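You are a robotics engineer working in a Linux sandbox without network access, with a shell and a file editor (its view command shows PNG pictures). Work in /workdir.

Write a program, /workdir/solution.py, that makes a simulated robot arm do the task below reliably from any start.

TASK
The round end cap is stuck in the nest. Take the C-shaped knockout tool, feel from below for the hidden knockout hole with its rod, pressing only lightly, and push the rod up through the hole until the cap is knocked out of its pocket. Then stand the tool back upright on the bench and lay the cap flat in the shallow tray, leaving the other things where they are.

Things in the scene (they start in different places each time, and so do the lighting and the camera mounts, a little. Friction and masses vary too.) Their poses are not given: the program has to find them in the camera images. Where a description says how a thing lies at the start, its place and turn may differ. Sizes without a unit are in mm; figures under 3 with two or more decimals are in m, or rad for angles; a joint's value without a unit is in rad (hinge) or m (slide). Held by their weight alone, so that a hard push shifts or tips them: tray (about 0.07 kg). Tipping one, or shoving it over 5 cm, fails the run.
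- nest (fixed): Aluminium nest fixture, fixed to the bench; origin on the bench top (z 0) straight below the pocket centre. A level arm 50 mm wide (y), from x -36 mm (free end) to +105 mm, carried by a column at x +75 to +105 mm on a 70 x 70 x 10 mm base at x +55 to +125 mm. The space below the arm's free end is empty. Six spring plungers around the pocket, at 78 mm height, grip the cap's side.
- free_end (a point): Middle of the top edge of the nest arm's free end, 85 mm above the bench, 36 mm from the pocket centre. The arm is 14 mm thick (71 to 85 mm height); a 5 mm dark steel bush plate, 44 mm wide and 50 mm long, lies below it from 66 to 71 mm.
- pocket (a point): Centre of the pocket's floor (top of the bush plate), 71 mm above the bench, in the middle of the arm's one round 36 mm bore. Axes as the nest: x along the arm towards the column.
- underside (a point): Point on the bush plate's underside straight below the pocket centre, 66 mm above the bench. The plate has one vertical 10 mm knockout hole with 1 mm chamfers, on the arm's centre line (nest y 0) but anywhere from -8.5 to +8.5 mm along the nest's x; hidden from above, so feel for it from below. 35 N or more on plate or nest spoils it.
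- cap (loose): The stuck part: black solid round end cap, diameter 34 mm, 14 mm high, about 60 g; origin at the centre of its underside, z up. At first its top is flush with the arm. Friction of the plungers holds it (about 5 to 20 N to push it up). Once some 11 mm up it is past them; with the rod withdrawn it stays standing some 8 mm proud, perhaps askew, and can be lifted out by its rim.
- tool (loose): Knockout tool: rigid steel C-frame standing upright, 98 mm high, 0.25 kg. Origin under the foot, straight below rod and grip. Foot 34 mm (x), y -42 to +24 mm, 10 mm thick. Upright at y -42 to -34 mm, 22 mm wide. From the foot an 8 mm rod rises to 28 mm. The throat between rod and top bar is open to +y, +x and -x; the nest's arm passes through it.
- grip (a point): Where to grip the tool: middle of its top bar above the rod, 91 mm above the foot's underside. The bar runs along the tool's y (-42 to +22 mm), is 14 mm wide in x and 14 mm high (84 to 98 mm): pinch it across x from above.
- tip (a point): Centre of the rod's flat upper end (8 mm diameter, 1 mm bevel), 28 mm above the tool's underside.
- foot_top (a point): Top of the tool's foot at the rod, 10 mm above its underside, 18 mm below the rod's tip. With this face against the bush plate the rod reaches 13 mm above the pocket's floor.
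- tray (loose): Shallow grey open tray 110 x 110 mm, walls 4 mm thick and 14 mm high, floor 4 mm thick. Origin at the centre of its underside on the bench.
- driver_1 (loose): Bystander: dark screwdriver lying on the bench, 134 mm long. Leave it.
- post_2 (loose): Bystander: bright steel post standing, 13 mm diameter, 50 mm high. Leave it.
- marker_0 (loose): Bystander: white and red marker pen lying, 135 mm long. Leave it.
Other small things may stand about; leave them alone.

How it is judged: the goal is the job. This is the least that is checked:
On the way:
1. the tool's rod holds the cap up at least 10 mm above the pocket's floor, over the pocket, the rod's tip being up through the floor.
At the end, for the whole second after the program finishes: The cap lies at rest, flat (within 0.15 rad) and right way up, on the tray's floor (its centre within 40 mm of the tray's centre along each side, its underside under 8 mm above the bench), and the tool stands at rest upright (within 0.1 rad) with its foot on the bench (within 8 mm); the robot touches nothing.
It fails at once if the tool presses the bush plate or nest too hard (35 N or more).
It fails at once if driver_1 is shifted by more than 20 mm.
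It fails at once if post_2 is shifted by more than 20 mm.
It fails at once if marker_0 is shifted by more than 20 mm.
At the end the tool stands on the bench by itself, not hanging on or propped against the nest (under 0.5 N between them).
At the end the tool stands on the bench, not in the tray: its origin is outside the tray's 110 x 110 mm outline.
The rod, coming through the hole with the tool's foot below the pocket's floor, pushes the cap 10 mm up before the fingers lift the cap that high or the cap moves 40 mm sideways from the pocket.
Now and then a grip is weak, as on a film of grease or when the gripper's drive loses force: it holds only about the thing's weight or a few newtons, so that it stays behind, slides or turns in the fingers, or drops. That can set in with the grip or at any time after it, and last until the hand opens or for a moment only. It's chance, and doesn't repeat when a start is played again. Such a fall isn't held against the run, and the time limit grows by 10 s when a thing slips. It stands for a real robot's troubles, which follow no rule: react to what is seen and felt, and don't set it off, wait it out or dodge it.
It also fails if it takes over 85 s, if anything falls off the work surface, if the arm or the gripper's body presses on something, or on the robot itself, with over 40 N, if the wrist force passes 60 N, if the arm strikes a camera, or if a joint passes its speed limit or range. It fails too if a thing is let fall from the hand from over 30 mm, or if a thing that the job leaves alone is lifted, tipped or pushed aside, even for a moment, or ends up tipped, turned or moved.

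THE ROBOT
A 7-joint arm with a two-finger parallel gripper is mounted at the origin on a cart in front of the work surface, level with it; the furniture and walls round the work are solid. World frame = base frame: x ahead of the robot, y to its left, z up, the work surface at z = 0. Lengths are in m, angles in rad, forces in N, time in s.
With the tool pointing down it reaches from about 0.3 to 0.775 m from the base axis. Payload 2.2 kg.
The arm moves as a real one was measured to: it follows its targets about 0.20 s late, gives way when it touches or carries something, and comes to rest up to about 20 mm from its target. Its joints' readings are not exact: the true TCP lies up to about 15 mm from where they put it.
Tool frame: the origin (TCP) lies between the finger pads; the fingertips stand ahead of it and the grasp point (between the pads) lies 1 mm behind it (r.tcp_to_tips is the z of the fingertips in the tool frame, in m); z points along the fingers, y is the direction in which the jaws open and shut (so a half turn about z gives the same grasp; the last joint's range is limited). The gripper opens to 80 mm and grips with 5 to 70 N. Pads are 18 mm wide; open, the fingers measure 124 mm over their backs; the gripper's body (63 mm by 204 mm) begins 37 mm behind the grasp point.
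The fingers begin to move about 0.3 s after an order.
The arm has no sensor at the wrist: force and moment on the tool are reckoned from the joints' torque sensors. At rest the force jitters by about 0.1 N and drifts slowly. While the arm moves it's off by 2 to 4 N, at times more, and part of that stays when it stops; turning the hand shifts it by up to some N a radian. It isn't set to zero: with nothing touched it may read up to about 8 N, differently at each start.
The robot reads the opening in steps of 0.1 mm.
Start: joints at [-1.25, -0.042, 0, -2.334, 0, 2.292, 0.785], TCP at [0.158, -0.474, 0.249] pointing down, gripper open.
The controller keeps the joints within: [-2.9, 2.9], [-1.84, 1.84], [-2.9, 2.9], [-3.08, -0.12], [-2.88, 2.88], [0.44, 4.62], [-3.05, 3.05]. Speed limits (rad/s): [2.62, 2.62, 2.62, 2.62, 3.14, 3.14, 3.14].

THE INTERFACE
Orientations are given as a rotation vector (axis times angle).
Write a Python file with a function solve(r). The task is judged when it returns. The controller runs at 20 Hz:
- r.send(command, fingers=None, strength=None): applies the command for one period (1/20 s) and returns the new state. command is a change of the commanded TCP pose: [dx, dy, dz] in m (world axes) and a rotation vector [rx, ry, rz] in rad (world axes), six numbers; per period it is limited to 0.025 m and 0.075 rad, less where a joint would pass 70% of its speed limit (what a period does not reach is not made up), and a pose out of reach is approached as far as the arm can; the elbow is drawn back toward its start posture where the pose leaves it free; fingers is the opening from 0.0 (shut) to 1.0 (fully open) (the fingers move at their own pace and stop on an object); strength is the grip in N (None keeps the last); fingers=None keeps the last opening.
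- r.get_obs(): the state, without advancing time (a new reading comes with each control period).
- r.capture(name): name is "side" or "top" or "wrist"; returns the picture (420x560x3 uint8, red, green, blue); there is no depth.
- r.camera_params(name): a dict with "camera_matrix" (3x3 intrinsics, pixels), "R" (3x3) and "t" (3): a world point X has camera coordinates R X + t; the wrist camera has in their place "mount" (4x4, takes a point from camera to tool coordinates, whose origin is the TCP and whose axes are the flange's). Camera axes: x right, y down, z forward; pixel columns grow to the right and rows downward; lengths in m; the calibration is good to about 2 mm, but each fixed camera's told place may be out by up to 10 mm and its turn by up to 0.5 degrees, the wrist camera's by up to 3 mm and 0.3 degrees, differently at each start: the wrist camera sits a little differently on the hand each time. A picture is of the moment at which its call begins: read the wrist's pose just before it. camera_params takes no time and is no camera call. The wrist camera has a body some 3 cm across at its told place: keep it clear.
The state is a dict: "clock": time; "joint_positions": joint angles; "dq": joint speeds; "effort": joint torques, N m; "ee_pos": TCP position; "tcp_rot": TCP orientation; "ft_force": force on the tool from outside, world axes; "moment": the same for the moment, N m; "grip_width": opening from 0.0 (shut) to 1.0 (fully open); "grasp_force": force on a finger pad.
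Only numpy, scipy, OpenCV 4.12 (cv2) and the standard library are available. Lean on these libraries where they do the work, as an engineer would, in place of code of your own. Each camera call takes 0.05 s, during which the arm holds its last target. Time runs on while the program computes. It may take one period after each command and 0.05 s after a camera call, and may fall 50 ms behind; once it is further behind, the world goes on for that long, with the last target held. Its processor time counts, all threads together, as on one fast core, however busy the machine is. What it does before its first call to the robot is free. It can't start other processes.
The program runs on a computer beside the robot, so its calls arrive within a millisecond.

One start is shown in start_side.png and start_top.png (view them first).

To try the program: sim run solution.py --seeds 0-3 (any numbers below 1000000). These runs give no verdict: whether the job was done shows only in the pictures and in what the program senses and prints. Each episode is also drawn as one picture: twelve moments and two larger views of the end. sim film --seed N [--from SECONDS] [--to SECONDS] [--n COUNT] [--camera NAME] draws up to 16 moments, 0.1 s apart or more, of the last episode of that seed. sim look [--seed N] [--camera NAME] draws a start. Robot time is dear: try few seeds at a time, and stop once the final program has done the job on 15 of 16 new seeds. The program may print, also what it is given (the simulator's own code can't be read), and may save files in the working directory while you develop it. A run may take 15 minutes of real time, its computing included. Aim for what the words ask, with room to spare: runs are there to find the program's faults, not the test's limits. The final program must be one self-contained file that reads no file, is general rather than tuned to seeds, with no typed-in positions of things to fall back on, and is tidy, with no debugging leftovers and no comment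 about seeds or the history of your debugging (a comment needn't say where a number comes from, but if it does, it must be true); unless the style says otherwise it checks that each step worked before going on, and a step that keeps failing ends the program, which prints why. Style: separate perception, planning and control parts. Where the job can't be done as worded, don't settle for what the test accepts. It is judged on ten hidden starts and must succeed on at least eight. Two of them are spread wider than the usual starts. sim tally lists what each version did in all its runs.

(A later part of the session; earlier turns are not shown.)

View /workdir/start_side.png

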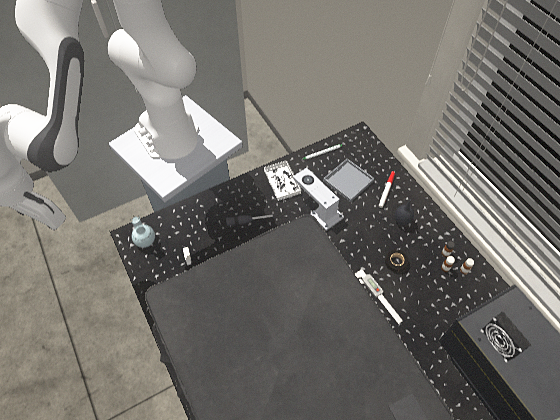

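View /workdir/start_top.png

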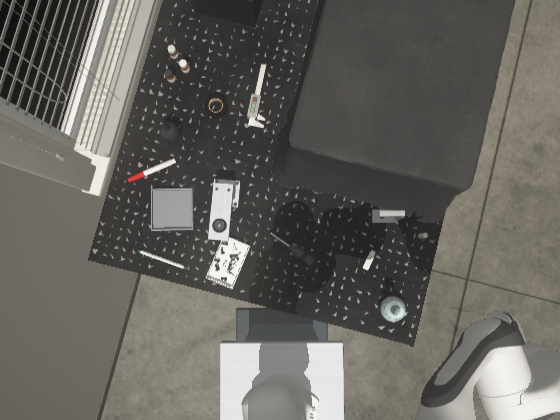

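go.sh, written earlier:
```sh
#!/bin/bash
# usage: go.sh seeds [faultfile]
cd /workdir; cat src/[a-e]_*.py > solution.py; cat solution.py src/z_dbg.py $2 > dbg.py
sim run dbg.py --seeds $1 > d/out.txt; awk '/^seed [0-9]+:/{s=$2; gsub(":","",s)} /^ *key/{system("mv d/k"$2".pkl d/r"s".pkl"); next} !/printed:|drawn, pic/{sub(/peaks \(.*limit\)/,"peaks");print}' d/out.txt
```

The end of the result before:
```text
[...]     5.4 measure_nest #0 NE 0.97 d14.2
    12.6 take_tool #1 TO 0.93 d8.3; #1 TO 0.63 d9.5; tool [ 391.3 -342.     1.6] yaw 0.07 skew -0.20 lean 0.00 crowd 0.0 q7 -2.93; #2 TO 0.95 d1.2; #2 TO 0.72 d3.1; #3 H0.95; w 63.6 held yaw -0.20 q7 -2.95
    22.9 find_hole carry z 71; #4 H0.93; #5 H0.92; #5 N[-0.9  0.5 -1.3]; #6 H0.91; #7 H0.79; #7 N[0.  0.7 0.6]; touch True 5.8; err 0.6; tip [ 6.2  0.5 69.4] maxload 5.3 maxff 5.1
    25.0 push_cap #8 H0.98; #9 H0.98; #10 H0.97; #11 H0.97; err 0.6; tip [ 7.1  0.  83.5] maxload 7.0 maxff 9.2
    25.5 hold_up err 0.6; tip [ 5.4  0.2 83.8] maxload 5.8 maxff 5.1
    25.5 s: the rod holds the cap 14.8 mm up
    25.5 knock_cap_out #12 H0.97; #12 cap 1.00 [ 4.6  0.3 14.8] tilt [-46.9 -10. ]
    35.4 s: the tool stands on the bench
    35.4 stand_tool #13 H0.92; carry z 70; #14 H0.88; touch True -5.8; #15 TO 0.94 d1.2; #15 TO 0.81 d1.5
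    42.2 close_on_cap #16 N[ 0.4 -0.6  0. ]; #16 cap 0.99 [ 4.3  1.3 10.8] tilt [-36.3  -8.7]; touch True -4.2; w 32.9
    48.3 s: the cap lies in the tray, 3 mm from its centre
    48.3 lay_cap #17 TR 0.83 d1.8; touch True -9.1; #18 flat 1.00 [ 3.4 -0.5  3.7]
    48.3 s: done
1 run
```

```bash
cd /workdir; sim run solution.py --seeds 104-109 | grep -v printed: ; sim tally | tail -2
```

```text
seed 104: ran (45.6 s, 0.4 s of it while the program computed)
  peaks (forces smoothed over 0.04 s; joint_speed as a share of its limit): {'wrist_N': 9.77, 'joint_speed': 0.34}
    23.1 s: the rod holds the cap 13.1 mm up
    31.6 s: the tool stands on the bench
    44.2 s: the cap lies in the tray, 16 mm from its centre
    44.2 s: done
seed 105: ran (44.19 s, 0.39 s of it while the program computed)
  peaks (forces smoothed over 0.04 s; joint_speed as a share of its limit): {'wrist_N': 10.06, 'joint_speed': 0.32}
    21.6 s: the rod holds the cap 12.9 mm up
    29.7 s: the tool stands on the bench
    42.8 s: the cap lies in the tray, 1 mm from its centre
    42.8 s: done
seed 106: ran (42.34 s, 0.39 s of it while the program computed)
  peaks (forces smoothed over 0.04 s; joint_speed as a share of its limit): {'wrist_N': 10.94, 'joint_speed': 0.31}
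    21.3 s: the rod holds the cap 12.0 mm up
    28.7 s: the tool stands on the bench
    41.0 s: the cap lies in the tray, 2 mm from its centre
    41.0 s: done
seed 107: ran (60.05 s, 1.75 s of it while the program computed)
  peaks (forces smoothed over 0.04 s; joint_speed as a share of its limit): {'wrist_N': 8.49, 'joint_speed': 0.35}
    21.5 s: the rod is all the way up, but the cap is not clearly seen
    29.7 s: the tool stands on the bench
    36.8 s: lay_cap failed: the cap is not seen right way up
    43.9 s: lay_cap failed: the cap is not seen right way up
    50.9 s: lay_cap failed: the cap is not seen right way up
    57.8 s: lay_cap failed: the cap is not seen right way up
    58.8 s: giving up, lay_cap failed 4 times
seed 108: ran (49.46 s, 0.36 s of it while the program computed)
  peaks (forces smoothed over 0.04 s; joint_speed as a share of its limit): {'wrist_N': 9.31, 'joint_speed': 0.33}
    24.9 s: the rod holds the cap 12.7 mm up
    34.5 s: the tool stands on the bench
    48.1 s: the cap lies in the tray, 3 mm from its centre
    48.1 s: done
seed 109: ran (47.37 s, 0.37 s of it while the program computed)
  peaks (forces smoothed over 0.04 s; joint_speed as a share of its limit): {'wrist_N': 9.62, 'joint_speed': 0.46}
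    23.6 s: the rod holds the cap 12.4 mm up
    32.6 s: the tool stands on the bench
    46.0 s: the cap lies in the tray, 5 mm from its centre
    46.0 s: done
seed 104 drawn, picture: /workdir/pics/film_88_104.png
seed 105 drawn, picture: /workdir/pics/film_88_105.png
seed 106 drawn, picture: /workdir/pics/film_88_106.png
seed 107 drawn, picture: /workdir/pics/film_88_107.png
seed 108 drawn, picture: /workdir/pics/film_88_108.png
seed 109 drawn, picture: /workdir/pics/film_88_109.png
6 run
version 25, dbg.py: 1 runs, on seeds 102; peak wrist force 9 N, highest fall 1 mm, largest shift of a thing to be left alone 0 mm
version 26, solution.py as it stands: 6 runs, on seeds 104-109; peak wrist force 11 N, highest fall 1 mm, largest shift of a thing to be left alone 0 mm
```

View /workdir/pics/film_88_107.png

```bash
cd /workdir; cat sheet.py; sim film --seed 107 --from 17 --to 33 --n 12 --camera wrist
```

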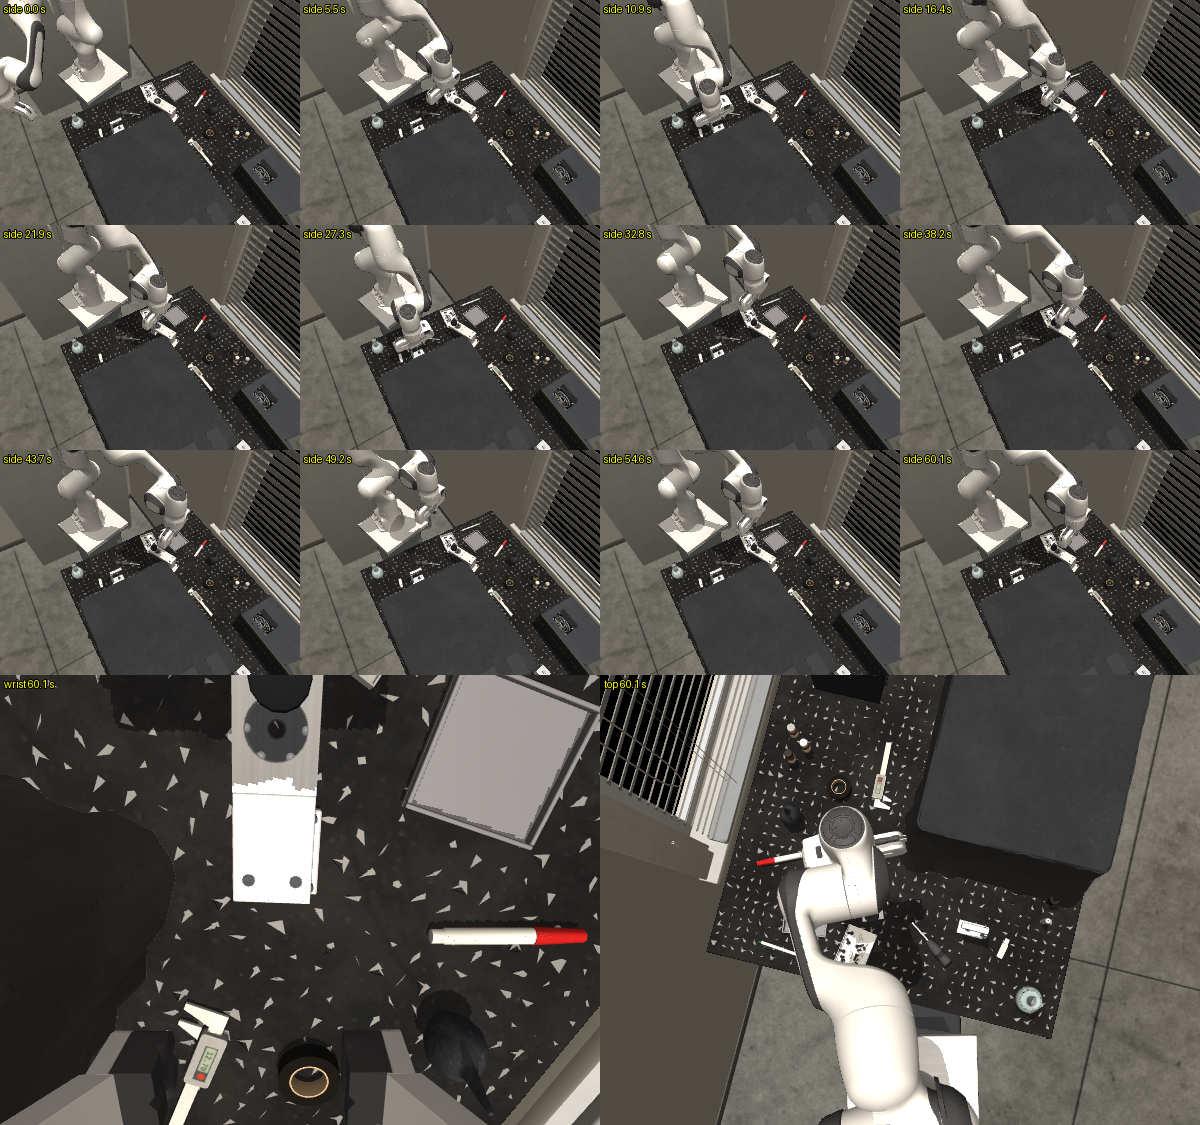

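```text
import sys
from t_top import *
log,shots=pickle.load(open(sys.argv[1],'rb'));ims=[]
sel=[int(a) for a in sys.argv[2:]] or range(len(shots));print(len(shots),'shots')
for k in sel:
    img,K,cam,hid,fits=shots[k]
    v=View(img,K,cam);im=img.copy();v.hidden=hid*0
    for c in cv2.findContours(hid,cv2.RETR_LIST,cv2.CHAIN_APPROX_NONE)[0]: cv2.polylines(im,[c],True,(0,0,255))
    for m,T in fits:
        if m in ('TOOL','NEST','TRAY'): overlay(im,v,globals()[m],T)
        else: cv2.polylines(im,[v.project(apply(T,ring(.017,.014))).round().astype('i4')],True,(0,255,0))
    cv2.putText(im,str(k),(5,20),0,.7,(255,255,0));ims.append(im)
w=4 if len(ims)>9 else 3
while len(ims)%w: ims.append(im*0)
cv2.imwrite('d/m.png',np.vstack([np.hstack(ims[i:i+w]) for i in range(0,len(ims),w)])[...,::-1])
picture: /workdir/pics/part_4_107.png
```

View /workdir/pics/part_4_107.png

```bash
cd /workdir; sim film --seed 107 --from 19.5 --to 22.5 --n 16 --camera wrist
```

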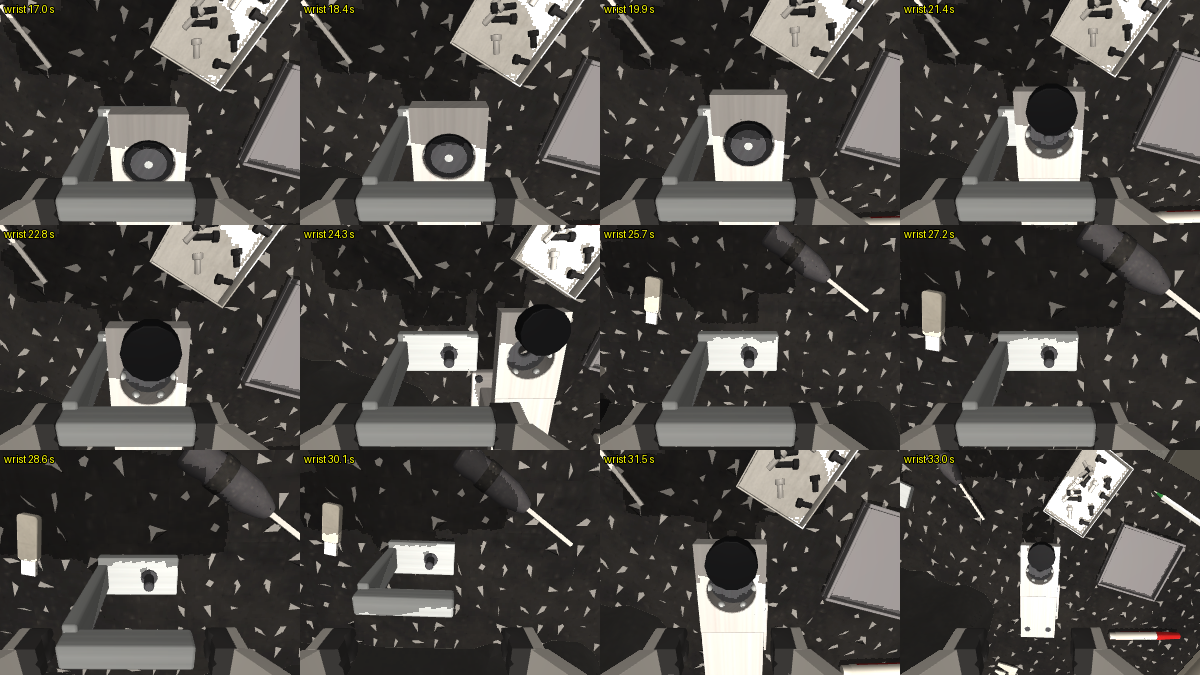

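```text
picture: /workdir/pics/part_5_107.png
```

View /workdir/pics/part_5_107.png

```bash
cd /workdir; sim film --seed 107 --from 19.8 --to 21.3 --n 16 --camera wrist; cat lg.py; ls d; cat sur3.py
```

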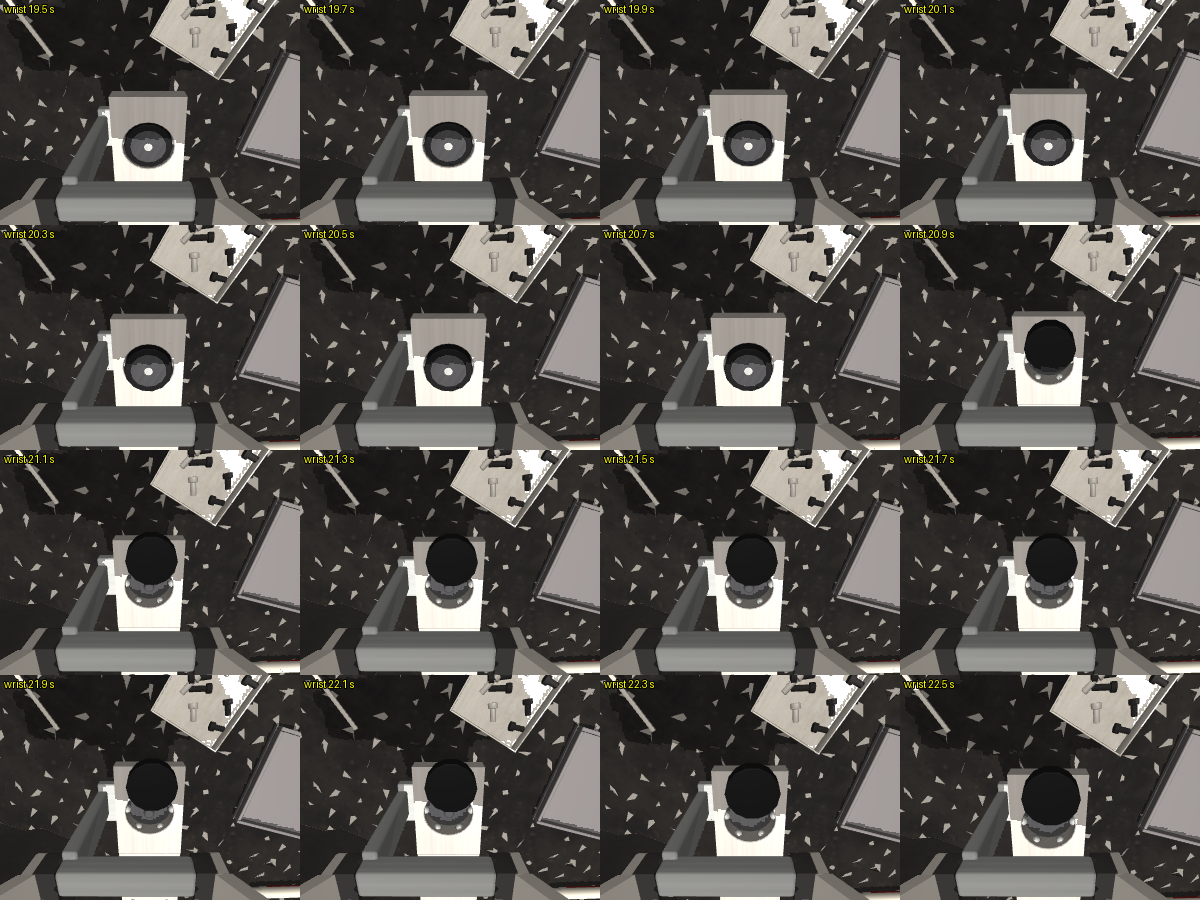

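```text
picture: /workdir/pics/part_6_107.png
import pickle,sys,numpy as np
exec(open('src/a_geom.py').read())
np.set_printoptions(suppress=True,linewidth=200,precision=1)
log,_=pickle.load(open(f'd/r{sys.argv[1]}.pkl','rb'))
for o in log:
    if float(sys.argv[2])<=o['clock']<=float(sys.argv[3]): print('%.2f'%o['clock'],o['tag'],o['ee_pos']*1e3,step_between(rigid(o['ee_pos'],o['tcp_rot']),o['target'])*1e3,'F',o['ft_force'],'w %.1f %.0f'%(o['grip_width']*80,o['grasp_force']),'' if not o['rod'] else '%s %.1f %.1f'%(o['rod'][0]*1e3,o['rod'][1],o['rod'][2] or 0))
ctrl_g.py
e1.pkl
e2.pkl
e3.pkl
ep.png
fx0.pkl
fx1.pkl
fx10.pkl
fx11.pkl
fx12.pkl
fx13.pkl
fx14.pkl
fx15.pkl
fx16.pkl
fx17.pkl
fx18.pkl
fx19.pkl
fx2.pkl
fx3.pkl
fx4.pkl
fx5.pkl
fx6.pkl
fx7.pkl
fx8.pkl
fx9.pkl
m.png
m2.png
m3.png
m5.png
m6.png
mc.png
out.txt
r1.pkl
r10.pkl
r102.pkl
r11.pkl
r12.pkl
r13.pkl
r14.pkl
r15.pkl
r16.pkl
r17.pkl
r18.pkl
r19.pkl
r2.pkl
r3.pkl
r4.pkl
r5.pkl
r6.pkl
r7.pkl
r8.pkl
r9.pkl
top_0.png
top_1.png
top_10.png
top_11.png
top_2.png
top_3.png
top_4.png
top_5.png
top_6.png
top_7.png
top_8.png
top_9.png
w0.png
x.pkl
x0.pkl
import pickle,sys
exec(''.join(open(f'src/{n}.py').read() for n in ('a_geom','c_plan','d_ctrl')))
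from kin import fk,jac,Ro
from sur import Kq,Dq,Kx,Dx
import sur
MASS=[4.97,.65,3.23,3.59,1.23,1.67,1.6]
class S(sur.S):
    def __init__(s,q,P,fs=1,bias=0):
        super().__init__(q,fs=fs,delay=P[0],bias=bias);s.P=P;s.qf=q.copy()
    def send(s,c,**k):
        P=s.P
        s.p=s.p+c[:3];s.R=Ro.from_rotvec(c[3:])*s.R
        for _ in range(2):
            p,R=sur.pose(s.qc);s.qc=s.qc+np.linalg.pinv(jac(s.qc,p))@np.r_[s.p-p,(s.R*R.inv()).as_rotvec()]
        T,Z,O=fk(s.q);J=jac(s.q,T[:3,3]+.107*T[:3,2]);K=J.T@(Kx[:,None]*J)+np.diag(Kq);D=J.T@(Dx[:,None]*J)*P[2]+np.diag(Dq)*P[3]
        M=np.diag([P[4]]*4+[P[5]]*3);C=list((O[:-1]+O[1:])/2)+[T[:3,3]+.1*T[:3,2]]
        for i in range(7):
            Ji=np.cross(Z,C[i]-O).T;Ji[:,i+1:]=0;M=M+P[6]*MASS[i]*Ji.T@Ji
        h=.005;A=M/h+D
        for _ in range(10):
            s.buf.append(s.qc);s.qf=s.qf+(s.buf.pop(0)-s.qf)*min(1,h/P[1]);b=K@(s.qf-s.q)+M@s.dq/h+s.bias+s.ext(h);v=s.dq
            for it in range(4):
              for j in range(7):
                x=b[j]-A[j]@v+A[j,j]*v[j];v[j]=np.sign(x)*max(0,abs(x)-s.f[j])/A[j,j]
            s.q=s.q+h*v
        s.t+=.05;return s.get_obs()

def ext(s,h):
    p,_=sur.pose(s.q);J=jac(s.q,p);z=p[2]-s.z0+.066;v=J[2]@s.dq;F=0
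    if z>s.cap and s.cap<.0775:
        F=min(8e3*(z-s.cap)+100*v,s.Fc);s.cap=max(s.cap,z-s.Fc/8e3)
    if z>.084:
        if s.vi is None: s.vi=v
        F+=max(0,2e4*(z-.084)+400*v);s.hist.append(F)
    s.F=F;return -J[2]*F
S.ext=ext
og=S.get_obs
S.get_obs=lambda s:dict(og(s),ft_force=np.array([0,0,-getattr(s,'F',0)]))
for Fc in (6,12,20,23):
  out=[]
  for k in range(6):
    s=S(np.array([.2,.2,.11,-2.4,0,2.6,-2.04]),[.07,.028,1,1.25,.22,.11,1],fs=.8+.06*k);s.z0=s.p[2]-.0032;s.cap=.071-k*1e-4;s.Fc=Fc;s.vi=None;s.hist=[0]*8
    a=Arm(s);a.hold(.2);nest=pose((*s.p[:2],s.z0-.066));held=inv(a.pose)@pose(s.p-TOOL_TIP)
    r=Rod(a,nest,held,lambda:s.send(np.zeros(6)))
    try: r.push_cap();r.hold_up();out.append('t%.1f v%.0f F%.0f'%(s.t,s.vi*1e3,np.convolve(s.hist,np.ones(8)/8).max()))
    except StepFailed as e: out.append(str(e))
  print(Fc,out)
```

```bash
cd /workdir; cat > f_stop.py <<'E'

def _stop(s): raise SystemExit
Job.stand_tool=lambda s:(setattr(s,'tool_stood',True),setattr(s,'cap_laid',True),s.arm.hold(.5))
E
./go.sh 107 f_stop.py; python3 lg.py 107 18.6 21.6
```

View /workdir/pics/part_6_107.png

```text
seed 107: ran (23.47 s, 0.38 s of it while the program computed)
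  peaks: {'wrist_N': 8.8, 'joint_speed': 0.3}
    4.9 measure_nest #0 NE 0.87 d8.4
    11.1 take_tool #1 TO 0.98 d3.1; #1 TO 0.72 d2.5; tool [ 415.9 -150.2    2.7] yaw -0.28 skew 0.00 lean 0.00 crowd 0.0 q7 -2.41; #2 TO 0.98 d1.4; #2 TO 0.67 d2.9; #3 H0.93; w 63.1 held yaw -0.00 q7 -2.42
    19.1 find_hole carry z 73; #4 H0.95; #5 H0.89; #5 N[ 1.   1.2 -1.9]; #6 H0.88; #7 H0.93; #7 N[0.1 0.7 1.3]; touch True 5.2; err 0.1; tip [ 1.7  0.  69.1] maxload 5.7 maxff 4.9
    21.1 push_cap #8 H0.99; #9 H0.99; #10 H0.98; #11 H1.00; err 0.1; tip [ 1.9 -0.6 84. ] maxload 5.9 maxff 9.3
    21.6 hold_up err 0.1; tip [ 1.8 -0.9 84. ] maxload 7.5 maxff 4.8
    21.6 s: the rod holds the cap 12.2 mm up
    21.6 knock_cap_out #12 H1.00; #12 cap 1.00 [ 1.8 -0.9 12.2] tilt [-0.1  0.1]
    22.2 stand_tool 
    22.2 s: done
1 run
18.62 find_hole [471.1  74.9 130.9] [ 1.3  0.3 -0.1  0.6  0.1  0.3] F [-6.8  1.7 -6.4] w 63.1 70 [-4.  -0.2 66. ] 5.7 3.8
18.68 find_hole [471.5  75.1 130.9] [ 1.3  0.2 -0.1  0.8  0.1 -0. ] F [-6.7  1.4 -6.2] w 63.1 70 [-3.6 -0.2 66. ] 5.2 3.8
18.73 find_hole [471.8  75.4 131. ] [ 1.3 -0.1 -0.2  0.9  0.3 -0.6] F [-6.6  1.2 -5.9] w 63.1 70 [-3.2 -0.1 66. ] 4.9 3.7
18.77 find_hole [472.2  75.6 131. ] [ 1.3 -0.2 -0.2  0.7  0.3 -0.5] F [-6.5  1.4 -5.4] w 63.1 70 [-2.8  0.2 66.1] 4.6 3.7
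18.82 find_hole [472.6  75.5 131. ] [ 1.2 -0.1 -0.2  0.5  0.3  0. ] F [-6.2  1.  -5.5] w 63.1 70 [-2.4  0.3 66.1] 4.1 3.8
18.88 find_hole [473.1  75.3 131.2] [ 1.   0.2 -0.4  0.4  0.7  0.7] F [-6.2  1.2 -4.9] w 63.1 70 [-2.   0.2 66.1] 4.2 3.8
18.93 find_hole [474.2  75.2 131.8] [ 0.3  0.3 -1.   0.3  2.7  1.1] F [-5.4  1.  -2.1] w 63.1 70 [-1.5 -0.1 66.3] 3.6 3.9
18.98 find_hole [475.8  75.6 133. ] [-1.  -0.  -2.2 -0.1  5.8  0.8] F [-5.1  0.9 -1.2] w 63.1 70 [-0.3 -0.3 66.9] 0.8 4.2
19.02 find_hole [476.4  76.  133.8] [-1.3 -0.4 -2.9  0.3  4.7  0.2] F [-5.7 -0.1 -1.1] w 63.1 70 [ 1.6 -0.2 68.1] -0.1 4.5
19.07 find_hole [476.1  75.9 134.1] [-0.6 -0.2 -3.3  0.5  2.8 -0.1] F [-4.8  0.9 -1.4] w 63.1 70 [ 2.1  0.1 68.8] -0.2 4.8
19.12 push_cap [476.3  75.7 135.1] [-0.2  0.2 -1.   0.3  3.8  0.4] F [-5.9  0.6 -1.5] w 63.1 70 [ 1.7  0.  69.1] 0.1 4.8
19.23 push_cap [476.5  75.5 135.8] [-0.4  0.3 -1.7  0.6  2.8  1.1] F [-6.4  0.2 -2.2] w 63.1 70 [ 1.9 -0.2 70.1] 0.3 4.4
19.27 push_cap [476.4  75.8 136. ] [-0.3  0.1 -1.9  1.2  0.8  0.5] F [-4.7  0.  -5.5] w 63.1 70 [ 2.1 -0.4 70.8] 1.0 4.0
19.32 push_cap [476.3  75.9 136. ] [-0.2 -0.1 -1.9  1.4 -0.2 -0. ] F [-4.6 -0.  -5.5] w 63.1 70 [ 1.9 -0.1 71. ] 4.2 4.4
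19.38 push_cap [476.3  75.8 136. ] [-0.2  0.  -1.9  0.9 -0.2 -0. ] F [-4.4  1.1 -5.7] w 63.1 70 [ 1.7  0.  71. ] 4.3 4.8
19.43 push_cap [476.3  75.8 136. ] [-0.2  0.1 -1.9  0.1 -0.4  0.6] F [-4.5  1.8 -6.1] w 63.1 70 [ 1.7 -0.  71.1] 4.5 5.2
19.48 push_cap [476.3  75.7 136. ] [-0.2  0.1 -1.9 -0.1 -0.4  1.1] F [-4.6  1.2 -6.1] w 63.1 70 [ 1.7 -0.1 71. ] 4.8 5.6
19.52 push_cap [476.3  75.8 136. ] [-0.2  0.  -1.9  0.1 -0.4  0.9] F [-4.5  0.8 -6.1] w 63.1 70 [ 1.7 -0.1 71. ] 4.9 6.0
19.57 push_cap [476.3  75.8 136. ] [-0.3  0.  -1.9  0.3 -0.2  0.7] F [-4.7  0.7 -6.8] w 63.1 70 [ 1.7 -0.  71. ] 4.8 6.4
19.62 push_cap [476.3  75.8 136.1] [-0.3  0.  -1.9  0.3 -0.2  0.6] F [-4.6  1.  -7.2] w 63.1 70 [ 1.8 -0.  71.1] 5.5 6.8
19.68 push_cap [476.4  75.8 136.1] [-0.3  0.1 -2.   0.2 -0.2  0.2] F [-4.6  1.1 -7.1] w 63.1 70 [ 1.8 -0.  71.1] 5.9 7.2
19.73 push_cap [476.3  75.8 136.1] [-0.3  0.1 -1.9  0.2 -0.3  0.2] F [-4.8  1.5 -7.2] w 63.1 70 [ 1.8 -0.1 71.1] 5.8 7.6
19.77 push_cap [476.4  75.8 136.1] [-0.3  0.  -2.   0.3 -0.2  0. ] F [-4.5  0.8 -7.2] w 63.1 70 [ 1.8 -0.1 71.1] 5.9 8.0
19.82 push_cap [476.5  75.9 136.1] [-0.4  0.  -2.   0.4  0.4 -0.1] F [-5.1  0.4 -6.5] w 63.1 70 [ 1.8 -0.  71.1] 5.9 8.4
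19.88 push_cap [476.5  75.8 136.3] [-0.4  0.  -2.1  0.4  0.6 -0.1] F [-5.6  0.6 -6.3] w 63.1 70 [ 1.9 -0.  71.2] 5.2 8.8
19.93 push_cap [476.8  75.9 136.5] [-0.7  0.  -2.4  0.3  0.9 -0.1] F [-6.3  0.3 -5.9] w 63.1 70 [ 2.  -0.1 71.3] 5.1 9.2
19.98 push_cap [476.7  75.8 136.7] [-0.6  0.  -2.6  0.6 -0.2 -0.1] F [-5.9  0.9 -6.6] w 63.1 70 [ 2.3 -0.1 71.5] 4.7 9.2
20.02 push_cap [476.8  75.9 137.3] [-0.7 -0.  -3.1  0.6  0.3 -0.2] F [-6.8  0.8 -6.7] w 63.1 70 [ 2.2 -0.1 71.7] 5.4 9.3
20.07 push_cap [477.   76.  137.9] [-0.9 -0.1 -3.8  0.4  1.6 -0.4] F [-8.3  0.1 -6.1] w 63.1 70 [ 2.3 -0.1 72.3] 5.5 9.3
20.12 push_cap [477.1  75.9 138.2] [-1.  -0.  -4.1  0.3  2.1 -0.1] F [-8.3  0.6 -3.8] w 63.1 70 [ 2.6 -0.  72.9] 4.8 8.9
20.23 push_cap [476.7  75.8 139.3] [-0.6  0.1 -5.2  0.7 -0.3  0.1] F [-5.8  0.9 -6.2] w 63.1 70 [ 2.7 -0.1 73.2] 2.5 9.0
20.27 push_cap [476.8  75.8 140. ] [-0.7  0.1 -5.9  0.9 -0.5  0.2] F [-5.8  1.3 -5.9] w 63.1 70 [ 2.1 -0.2 74.3] 4.9 8.6
20.32 push_cap [477.   75.8 140.5] [-0.9  0.  -6.4  0.9 -0.3  0.1] F [-5.7  1.  -4.6] w 63.1 70 [ 2.2 -0.2 75.1] 4.7 6.8
20.38 push_cap [476.9  75.8 140.9] [-0.8  0.  -6.7  0.5  0.3  0. ] F [-5.8  1.  -5.6] w 63.1 70 [ 2.4 -0.2 75.5] 3.3 6.8
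20.43 push_cap [476.8  75.8 141.1] [-0.7  0.1 -7.  -0.1  0.5 -0.2] F [-6.4  1.  -5. ] w 63.1 70 [ 2.4 -0.2 75.9] 4.3 6.8
20.48 push_cap [476.8  75.7 141.2] [-0.7  0.2 -7.1 -0.  -0.2 -0.2] F [-6.2  1.5 -3.9] w 63.1 70 [ 2.3 -0.2 76.1] 3.8 7.6
20.52 push_cap [476.7  75.7 141.3] [-0.6  0.2 -7.2  0.4 -1.3 -0.4] F [-5.3  1.3 -4.9] w 63.1 70 [ 2.2 -0.3 76.2] 2.6 8.2
20.57 push_cap [476.8  75.8 141.6] [-0.7  0.1 -7.5  0.6 -0.9 -0.6] F [-6.   1.1 -6.2] w 63.1 70 [ 2.1 -0.3 76.3] 3.6 7.4
20.62 push_cap [476.9  75.8 142. ] [-0.8  0.1 -7.9  0.6 -0.1 -0.6] F [-5.8  1.2 -5.7] w 63.1 70 [ 2.2 -0.3 76.6] 4.9 6.8
20.68 push_cap [476.9  75.7 142.4] [-0.8  0.1 -8.3  0.4  0.5 -0.4] F [-6.3  1.1 -5.3] w 63.1 70 [ 2.4 -0.3 77.1] 4.4 6.8
20.73 push_cap [476.7  75.7 142.6] [-0.6  0.2 -8.5  0.5 -0.3 -0. ] F [-5.8  1.3 -4.5] w 63.1 70 [ 2.4 -0.3 77.4] 4.1 6.8
20.82 push_cap [476.9  75.7 143.3] [-0.8  0.1 -9.2  0.7 -1.2  0. ] F [-6.2  0.2 -1.7] w 63.1 70 [ 2.2 -0.3 77.7] 3.3 7.6
20.88 push_cap [477.2  75.8 144.6] [ -1.1   0.1 -10.5   0.7   0.2  -0. ] F [-8.5  0.1 -1.6] w 63.1 70 [ 2.3 -0.3 78.3] 0.4 8.2
20.93 push_cap [477.5  75.7 146.1] [ -1.4   0.2 -12.    0.5   3.   -0.2] F [-9.   0.7 -1.9] w 63.1 70 [ 2.8 -0.3 79.6] 0.3 7.4
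20.98 push_cap [477.1  75.4 147.4] [ -1.    0.4 -13.3   0.2   4.5  -0.4] F [-9.2  1.2 -1.4] w 63.1 70 [ 3.2 -0.5 81.1] 0.7 6.8
21.02 push_cap [476.8  75.4 148.8] [ -0.7   0.5 -14.7   0.4   2.6  -0.1] F [-7.5  0.5 -2. ] w 63.1 70 [ 2.9 -0.7 82.4] 0.1 6.8
21.07 push_cap [476.3  75.4 149. ] [ -0.2   0.4 -14.9   0.8  -0.1  -0. ] F [-4.7  0.6 -8.8] w 63.1 70 [ 2.5 -0.8 83.8] 0.7 6.8
21.18 hold_up [476.4  75.4 149. ] [ -0.8  -0.4 -14.9   0.9  -0.3  -0.3] F [-5.6  2.3 -6.8] w 63.1 70 [ 1.9 -0.6 84. ] 7.5 4.8
21.23 hold_up [476.4  75.4 149. ] [ -0.8  -0.3 -14.8   1.   -0.4  -0.5] F [-5.5  2.5 -6. ] w 63.1 70 [ 2.  -0.7 84. ] 5.6 4.8
21.27 hold_up [476.3  75.2 148.9] [ -0.6  -0.1 -14.8   0.4  -0.6  -0.4] F [-4.7  1.9 -5.7] w 63.1 70 [ 1.9 -0.7 84. ] 4.7 4.8
21.32 hold_up [476.3  75.  148.9] [ -0.7   0.  -14.8  -0.5  -0.6   0.3] F [-5.1  0.9 -5.7] w 63.1 70 [ 1.8 -0.9 83.9] 4.5 4.8
21.38 hold_up [476.3  75.  148.9] [ -0.7   0.  -14.8  -0.6  -0.6   0.5] F [-5.1  1.2 -5.6] w 63.1 70 [ 1.8 -0.9 84. ] 4.5 4.8
21.43 hold_up [476.3  75.1 148.9] [ -0.7  -0.  -14.8  -0.6  -0.6   0.5] F [-5.   1.  -5.6] w 63.1 70 [ 1.8 -0.9 84. ] 4.4 4.8
21.48 hold_up [476.3  75.1 148.9] [ -0.7   0.  -14.8  -0.5  -0.6   0.4] F [-5.1  1.  -5.7] w 63.1 70 [ 1.8 -0.9 84. ] 4.3 4.8
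21.52 hold_up [476.3  75.1 148.9] [ -0.7  -0.  -14.8  -0.4  -0.6   0.4] F [-5.1  0.8 -5.6] w 63.1 70 [ 1.8 -0.9 84. ] 4.5 4.8
21.57 hold_up [476.3  75.1 148.9] [ -0.7  -0.1 -14.8  -0.4  -0.6   0.3] F [-5.1  0.5 -5.3] w 63.1 70 [ 1.8 -0.9 84. ] 4.3 4.8
```

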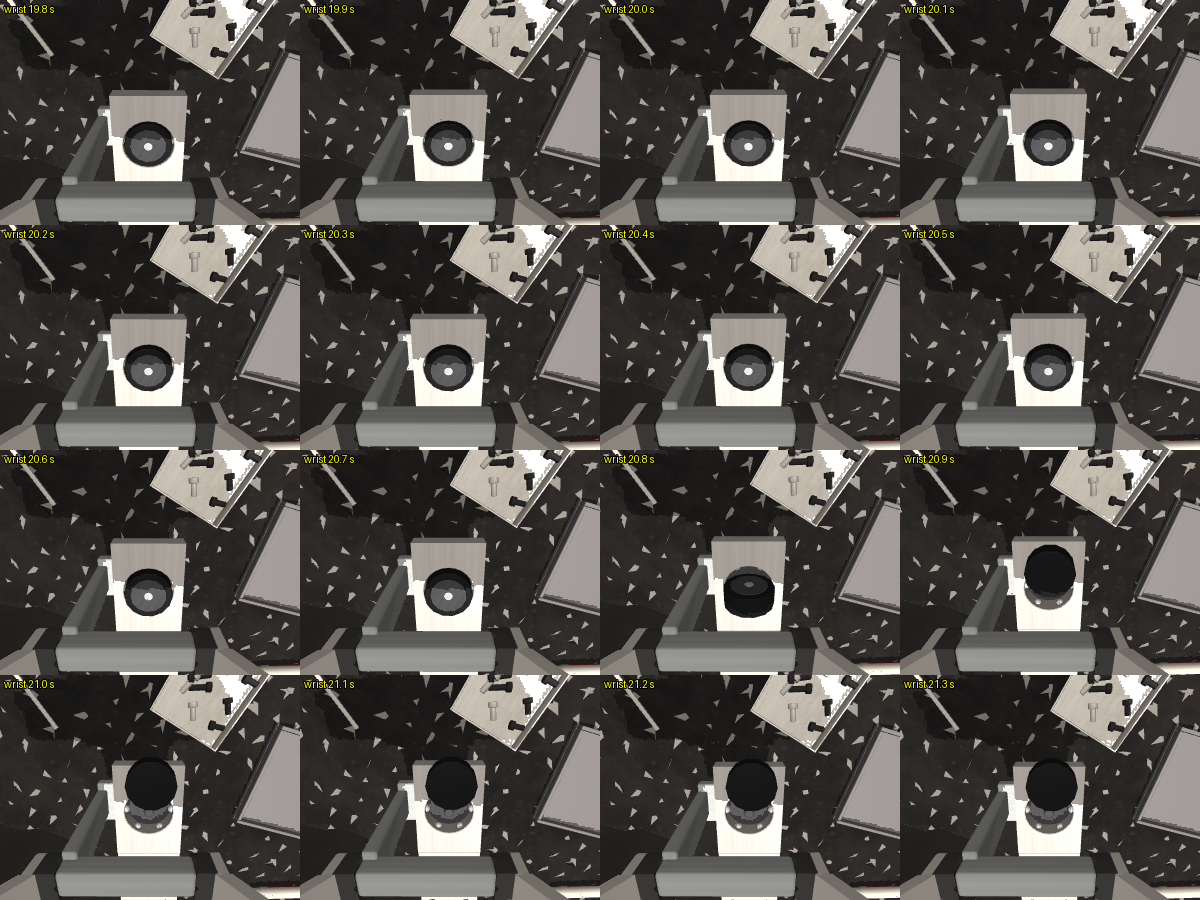

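```bash
cd /workdir; sim run solution.py --seeds 110-114 | grep -v "printed:\|drawn" ; sim tally | tail -2
```

```text
seed 110: ran (49.03 s, 0.38 s of it while the program computed)
  peaks (forces smoothed over 0.04 s; joint_speed as a share of its limit): {'wrist_N': 9.69, 'joint_speed': 0.34}
    23.9 s: the rod holds the cap 13.5 mm up
    33.5 s: the tool stands on the bench
    47.7 s: the cap lies in the tray, 17 mm from its centre
    47.7 s: done
seed 111: ran (42.07 s, 0.37 s of it while the program computed)
  peaks (forces smoothed over 0.04 s; joint_speed as a share of its limit): {'wrist_N': 10.96, 'joint_speed': 0.34}
    21.1 s: the rod holds the cap 13.4 mm up
    28.4 s: the tool stands on the bench
    40.7 s: the cap lies in the tray, 3 mm from its centre
    40.7 s: done
seed 112: ran (26.97 s, 0.37 s of it while the program computed)
  peaks (forces smoothed over 0.04 s; joint_speed as a share of its limit): {'wrist_N': 26.05, 'joint_speed': 0.41}
    9.8 s: knock_cap_out failed: the hand met something in its way
    16.8 s: knock_cap_out failed: the hand cannot get to the tool
    21.4 s: knock_cap_out failed: the hand met something in its way
    24.9 s: knock_cap_out failed: the hand met something in its way
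    25.7 s: giving up, knock_cap_out failed 4 times
seed 113: ran (51.08 s, 0.38 s of it while the program computed)
  peaks (forces smoothed over 0.04 s; joint_speed as a share of its limit): {'wrist_N': 9.39, 'joint_speed': 0.34}
    10.7 s: knock_cap_out failed: the grip has gone weak
    28.1 s: the rod holds the cap 12.4 mm up
    36.2 s: the tool stands on the bench
    49.7 s: the cap lies in the tray, 2 mm from its centre
    49.7 s: done
seed 114: ran (44.04 s, 0.39 s of it while the program computed)
  peaks (forces smoothed over 0.04 s; joint_speed as a share of its limit): {'wrist_N': 9.57, 'joint_speed': 0.31}
    21.9 s: the rod holds the cap 12.8 mm up
    29.8 s: the tool stands on the bench
    42.7 s: the cap lies in the tray, 3 mm from its centre
    42.7 s: done
5 run
version 26, solution.py as it stands: 11 runs, on seeds 104-114; peak wrist force 26 N, highest fall 1 mm, largest shift of a thing to be left alone 0 mm
version 27, dbg.py: 1 runs, on seeds 107; peak wrist force 9 N, highest fall 1 mm, largest shift of a thing to be left alone 0 mm
```

```bash
cd /workdir; ls -t pics | head -6; cp $(ls -t pics/film_*_112.png | head -1) d/ep.png; sim look --seed 112 --camera top; sim film --seed 112 --from 5 --to 20 --n 16 --camera wrist
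```

View /workdir/d/ep.png

```text
film_94_114.png
film_94_113.png
film_94_112.png
film_94_111.png
film_94_110.png
film_89_107.png
picture: /workdir/pics/look_20.png
picture: /workdir/pics/part_7_112.png
```

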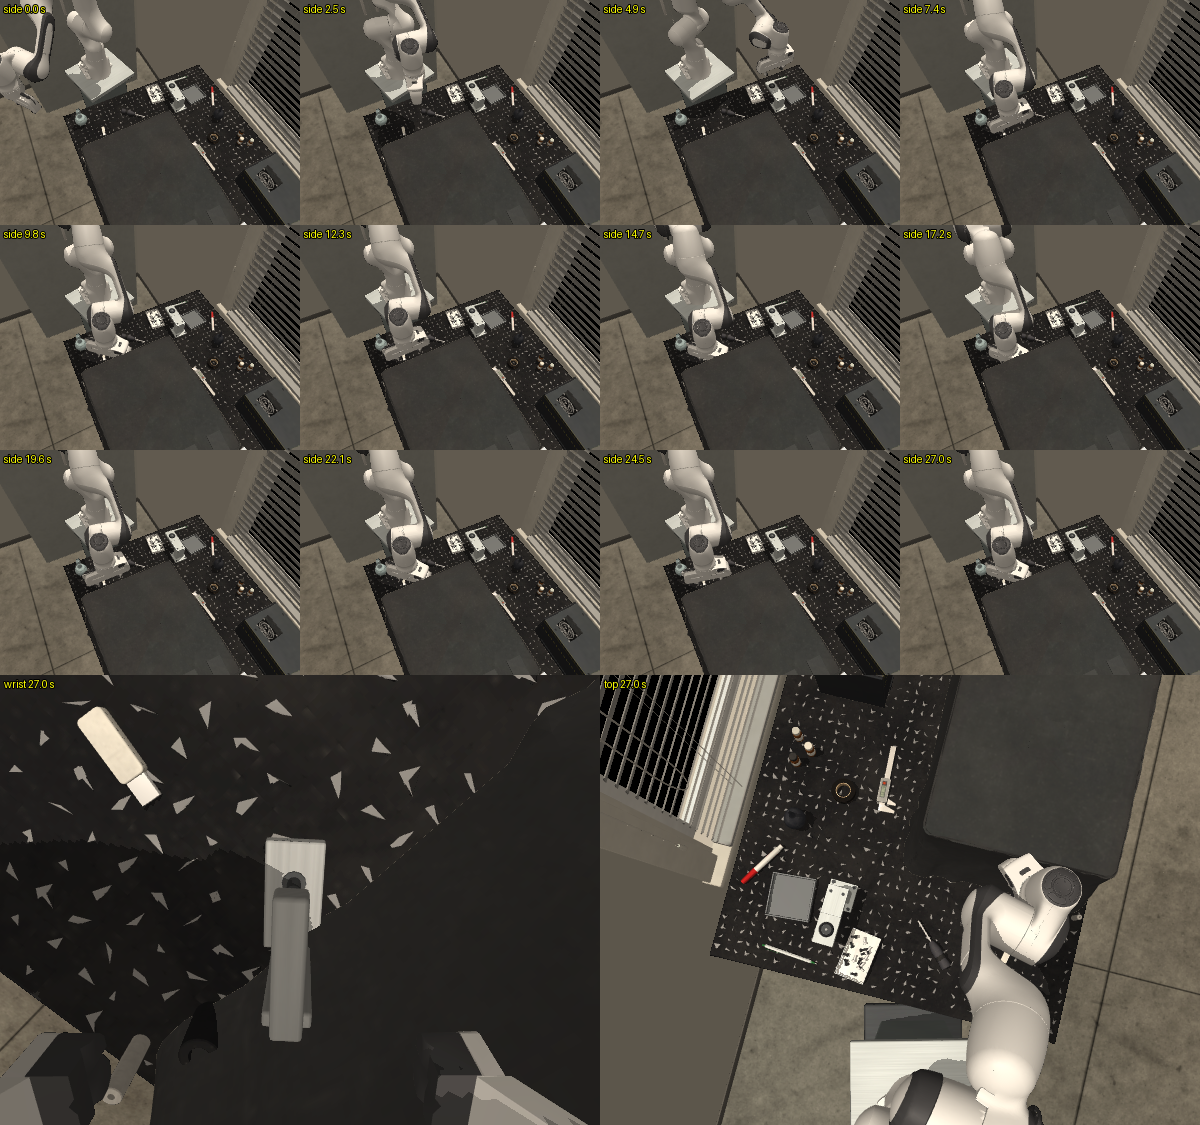

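View /workdir/pics/look_20.png

View /workdir/pics/part_7_112.png

```bash
cd /workdir; cat t_top.py | head -60; cat kin.py; ls *.py; grep -h "tool \[" d/out*.txt | head
```

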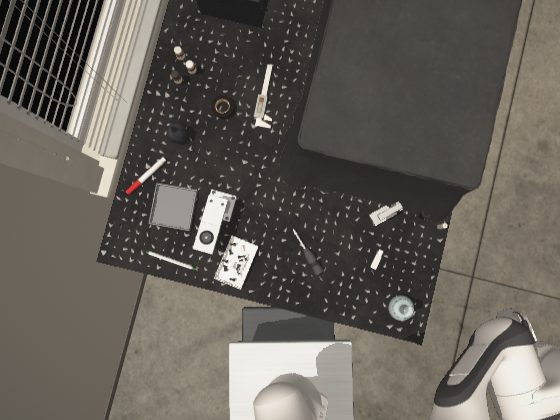

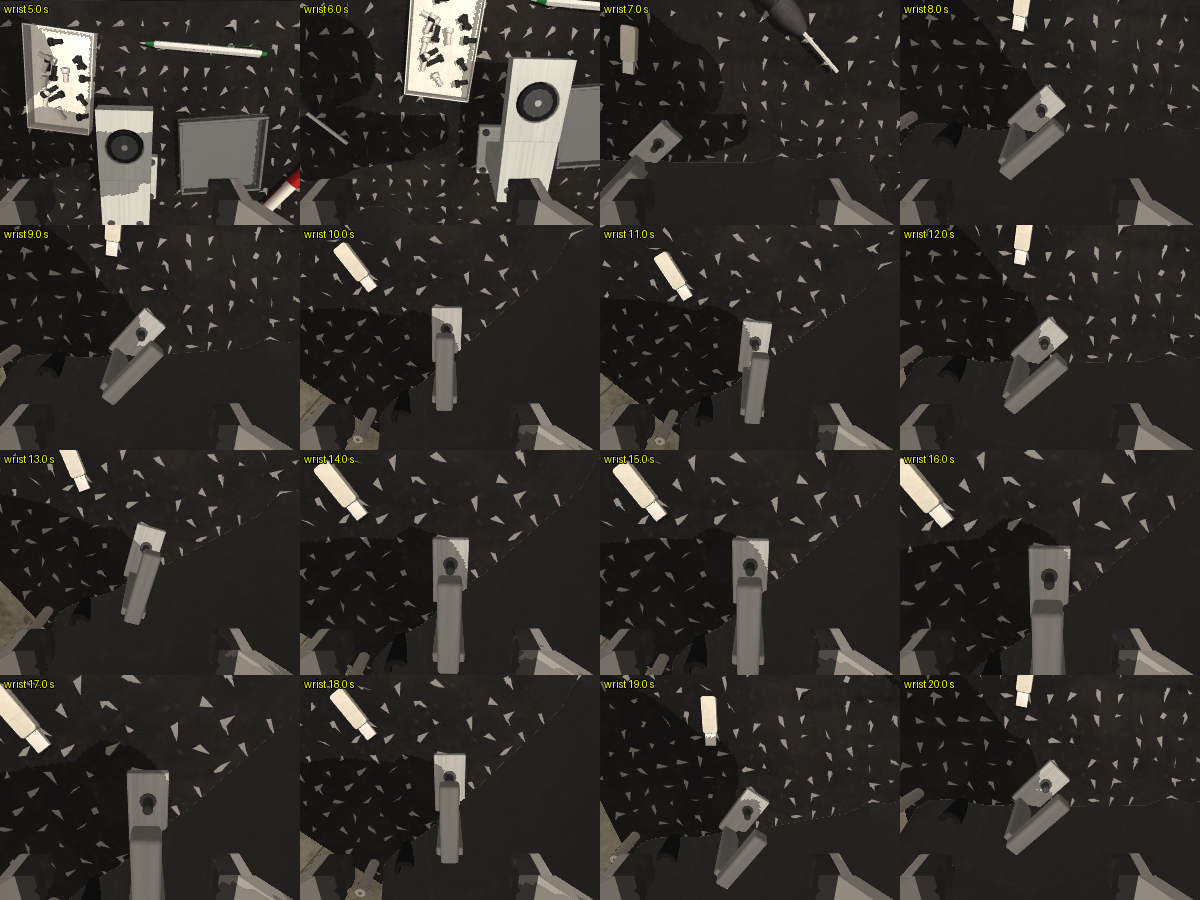

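```text
import pickle,time
exec(open('src/a_geom.py').read()+open('src/b_perc.py').read())
def fv(img,c):
    T=np.eye(4);T[:3,:3]=c['R'];T[:3,3]=c['t'];return View(img,c['camera_matrix'],inv(T))
def overlay(im,v,model,T,col=(255,0,0),s=1):
    p,n,o,_=model.edges(v,T)
    for x in v.project(apply(T,p))+n*o[:,None]: cv2.circle(im,tuple(int(round(k)) for k in (x+.5)*s-.5),0 if s<3 else 1,col,-1)
if __name__=='__main__':
  ims=[]
  for s in range(20):
    d=pickle.load(open(f'd/fx{s}.pkl','rb'));t=time.process_time();v=fv(*d['top'])
    sy,Y=find_on_bench(v,TRAY,np.pi/2);sn,N=find_on_bench(v,NEST,2*np.pi,[(Y[:2,3],.06)])
    st,T=find_on_bench(v,TOOL,np.pi,[(N[:2,3],.06),(apply(N,[.08,0,0])[:2],.06),(Y[:2,3],.07)])
    print(s,' | '.join('%.2f (%.3f %.3f %.2f)'%(a,*b[:2,3],yaw_of(b)) for a,b in ((sn,N),(sy,Y),(st,T))),'q7 %.2f'%(-2.356+np.arctan2(T[1,3],T[0,3])-yaw_of(T)),'%.2f s'%(time.process_time()-t),v.bench_level)
    im=cv2.resize(d['top'][0],None,fx=2,fy=2)
    for m,P in ((NEST,N),(TRAY,Y),(TOOL,T)): overlay(im,v,m,P,s=2)
    B=BenchMap(v,T,N,Y)
    for c in cv2.findContours((B.layers["dark"]>0).astype('u1'),cv2.RETR_LIST,cv2.CHAIN_APPROX_NONE)[0]:
        xy=c[:,0,::-1]*B.CELL+B.CORNER;cv2.polylines(im,[(v.project(np.c_[xy,xy[:,0]*0])*2).astype('i4')],True,(0,255,0))
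    ims.append(im[180:660,200:900])
  cv2.imwrite('d/m.png',np.vstack([np.hstack(ims[i*3:i*3+3]) for i in range(3,6)]+[np.hstack([ims[18],ims[19],ims[7]])])[...,::-1])
import numpy as np
from scipy.spatial.transform import Rotation as Ro
DH=[(0,.333,0),(0,0,-np.pi/2),(0,.316,np.pi/2),(.0825,0,np.pi/2),(-.0825,.384,-np.pi/2),(0,0,np.pi/2),(.088,0,np.pi/2)]
def fk(q):
    T=np.eye(4); Z=[];P=[]
    for (a,d,al),t in zip(DH,q):
        ca,sa,c,s=np.cos(al),np.sin(al),np.cos(t),np.sin(t)
        T=T@np.array([[c,-s,0,a],[s*ca,c*ca,-sa,-d*sa],[s*sa,c*sa,ca,d*ca],[0,0,0,1]])
        Z.append(T[:3,2]);P.append(T[:3,3])
    return T,np.array(Z),np.array(P)
def jac(q,p):
    T,Z,P=fk(q); return np.vstack([np.cross(Z,p-P).T,Z.T])
dbg.py
ex.py
f_A.py
f_B.py
f_C.py
f_D.py
f_E.py
f_stop.py
id.py
id2.py
kin.py
lg.py
p0.py
p1.py
p2.py
sheet.py
sl.py
solution.py
sur.py
sur2.py
sur3.py
t_cal.py
t_cap.py
t_case.py
t_post.py
t_top.py
tune.py
tune2.py
v0.py
    11.1 take_tool #1 TO 0.98 d3.1; #1 TO 0.72 d2.5; tool [ 415.9 -150.2    2.7] yaw -0.28 skew 0.00 lean 0.00 crowd 0.0 q7 -2.41; #2 TO 0.98 d1.4; #2 TO 0.67 d2.9; #3 H0.93; w 63.1 held yaw -0.00 q7 -2.42
```

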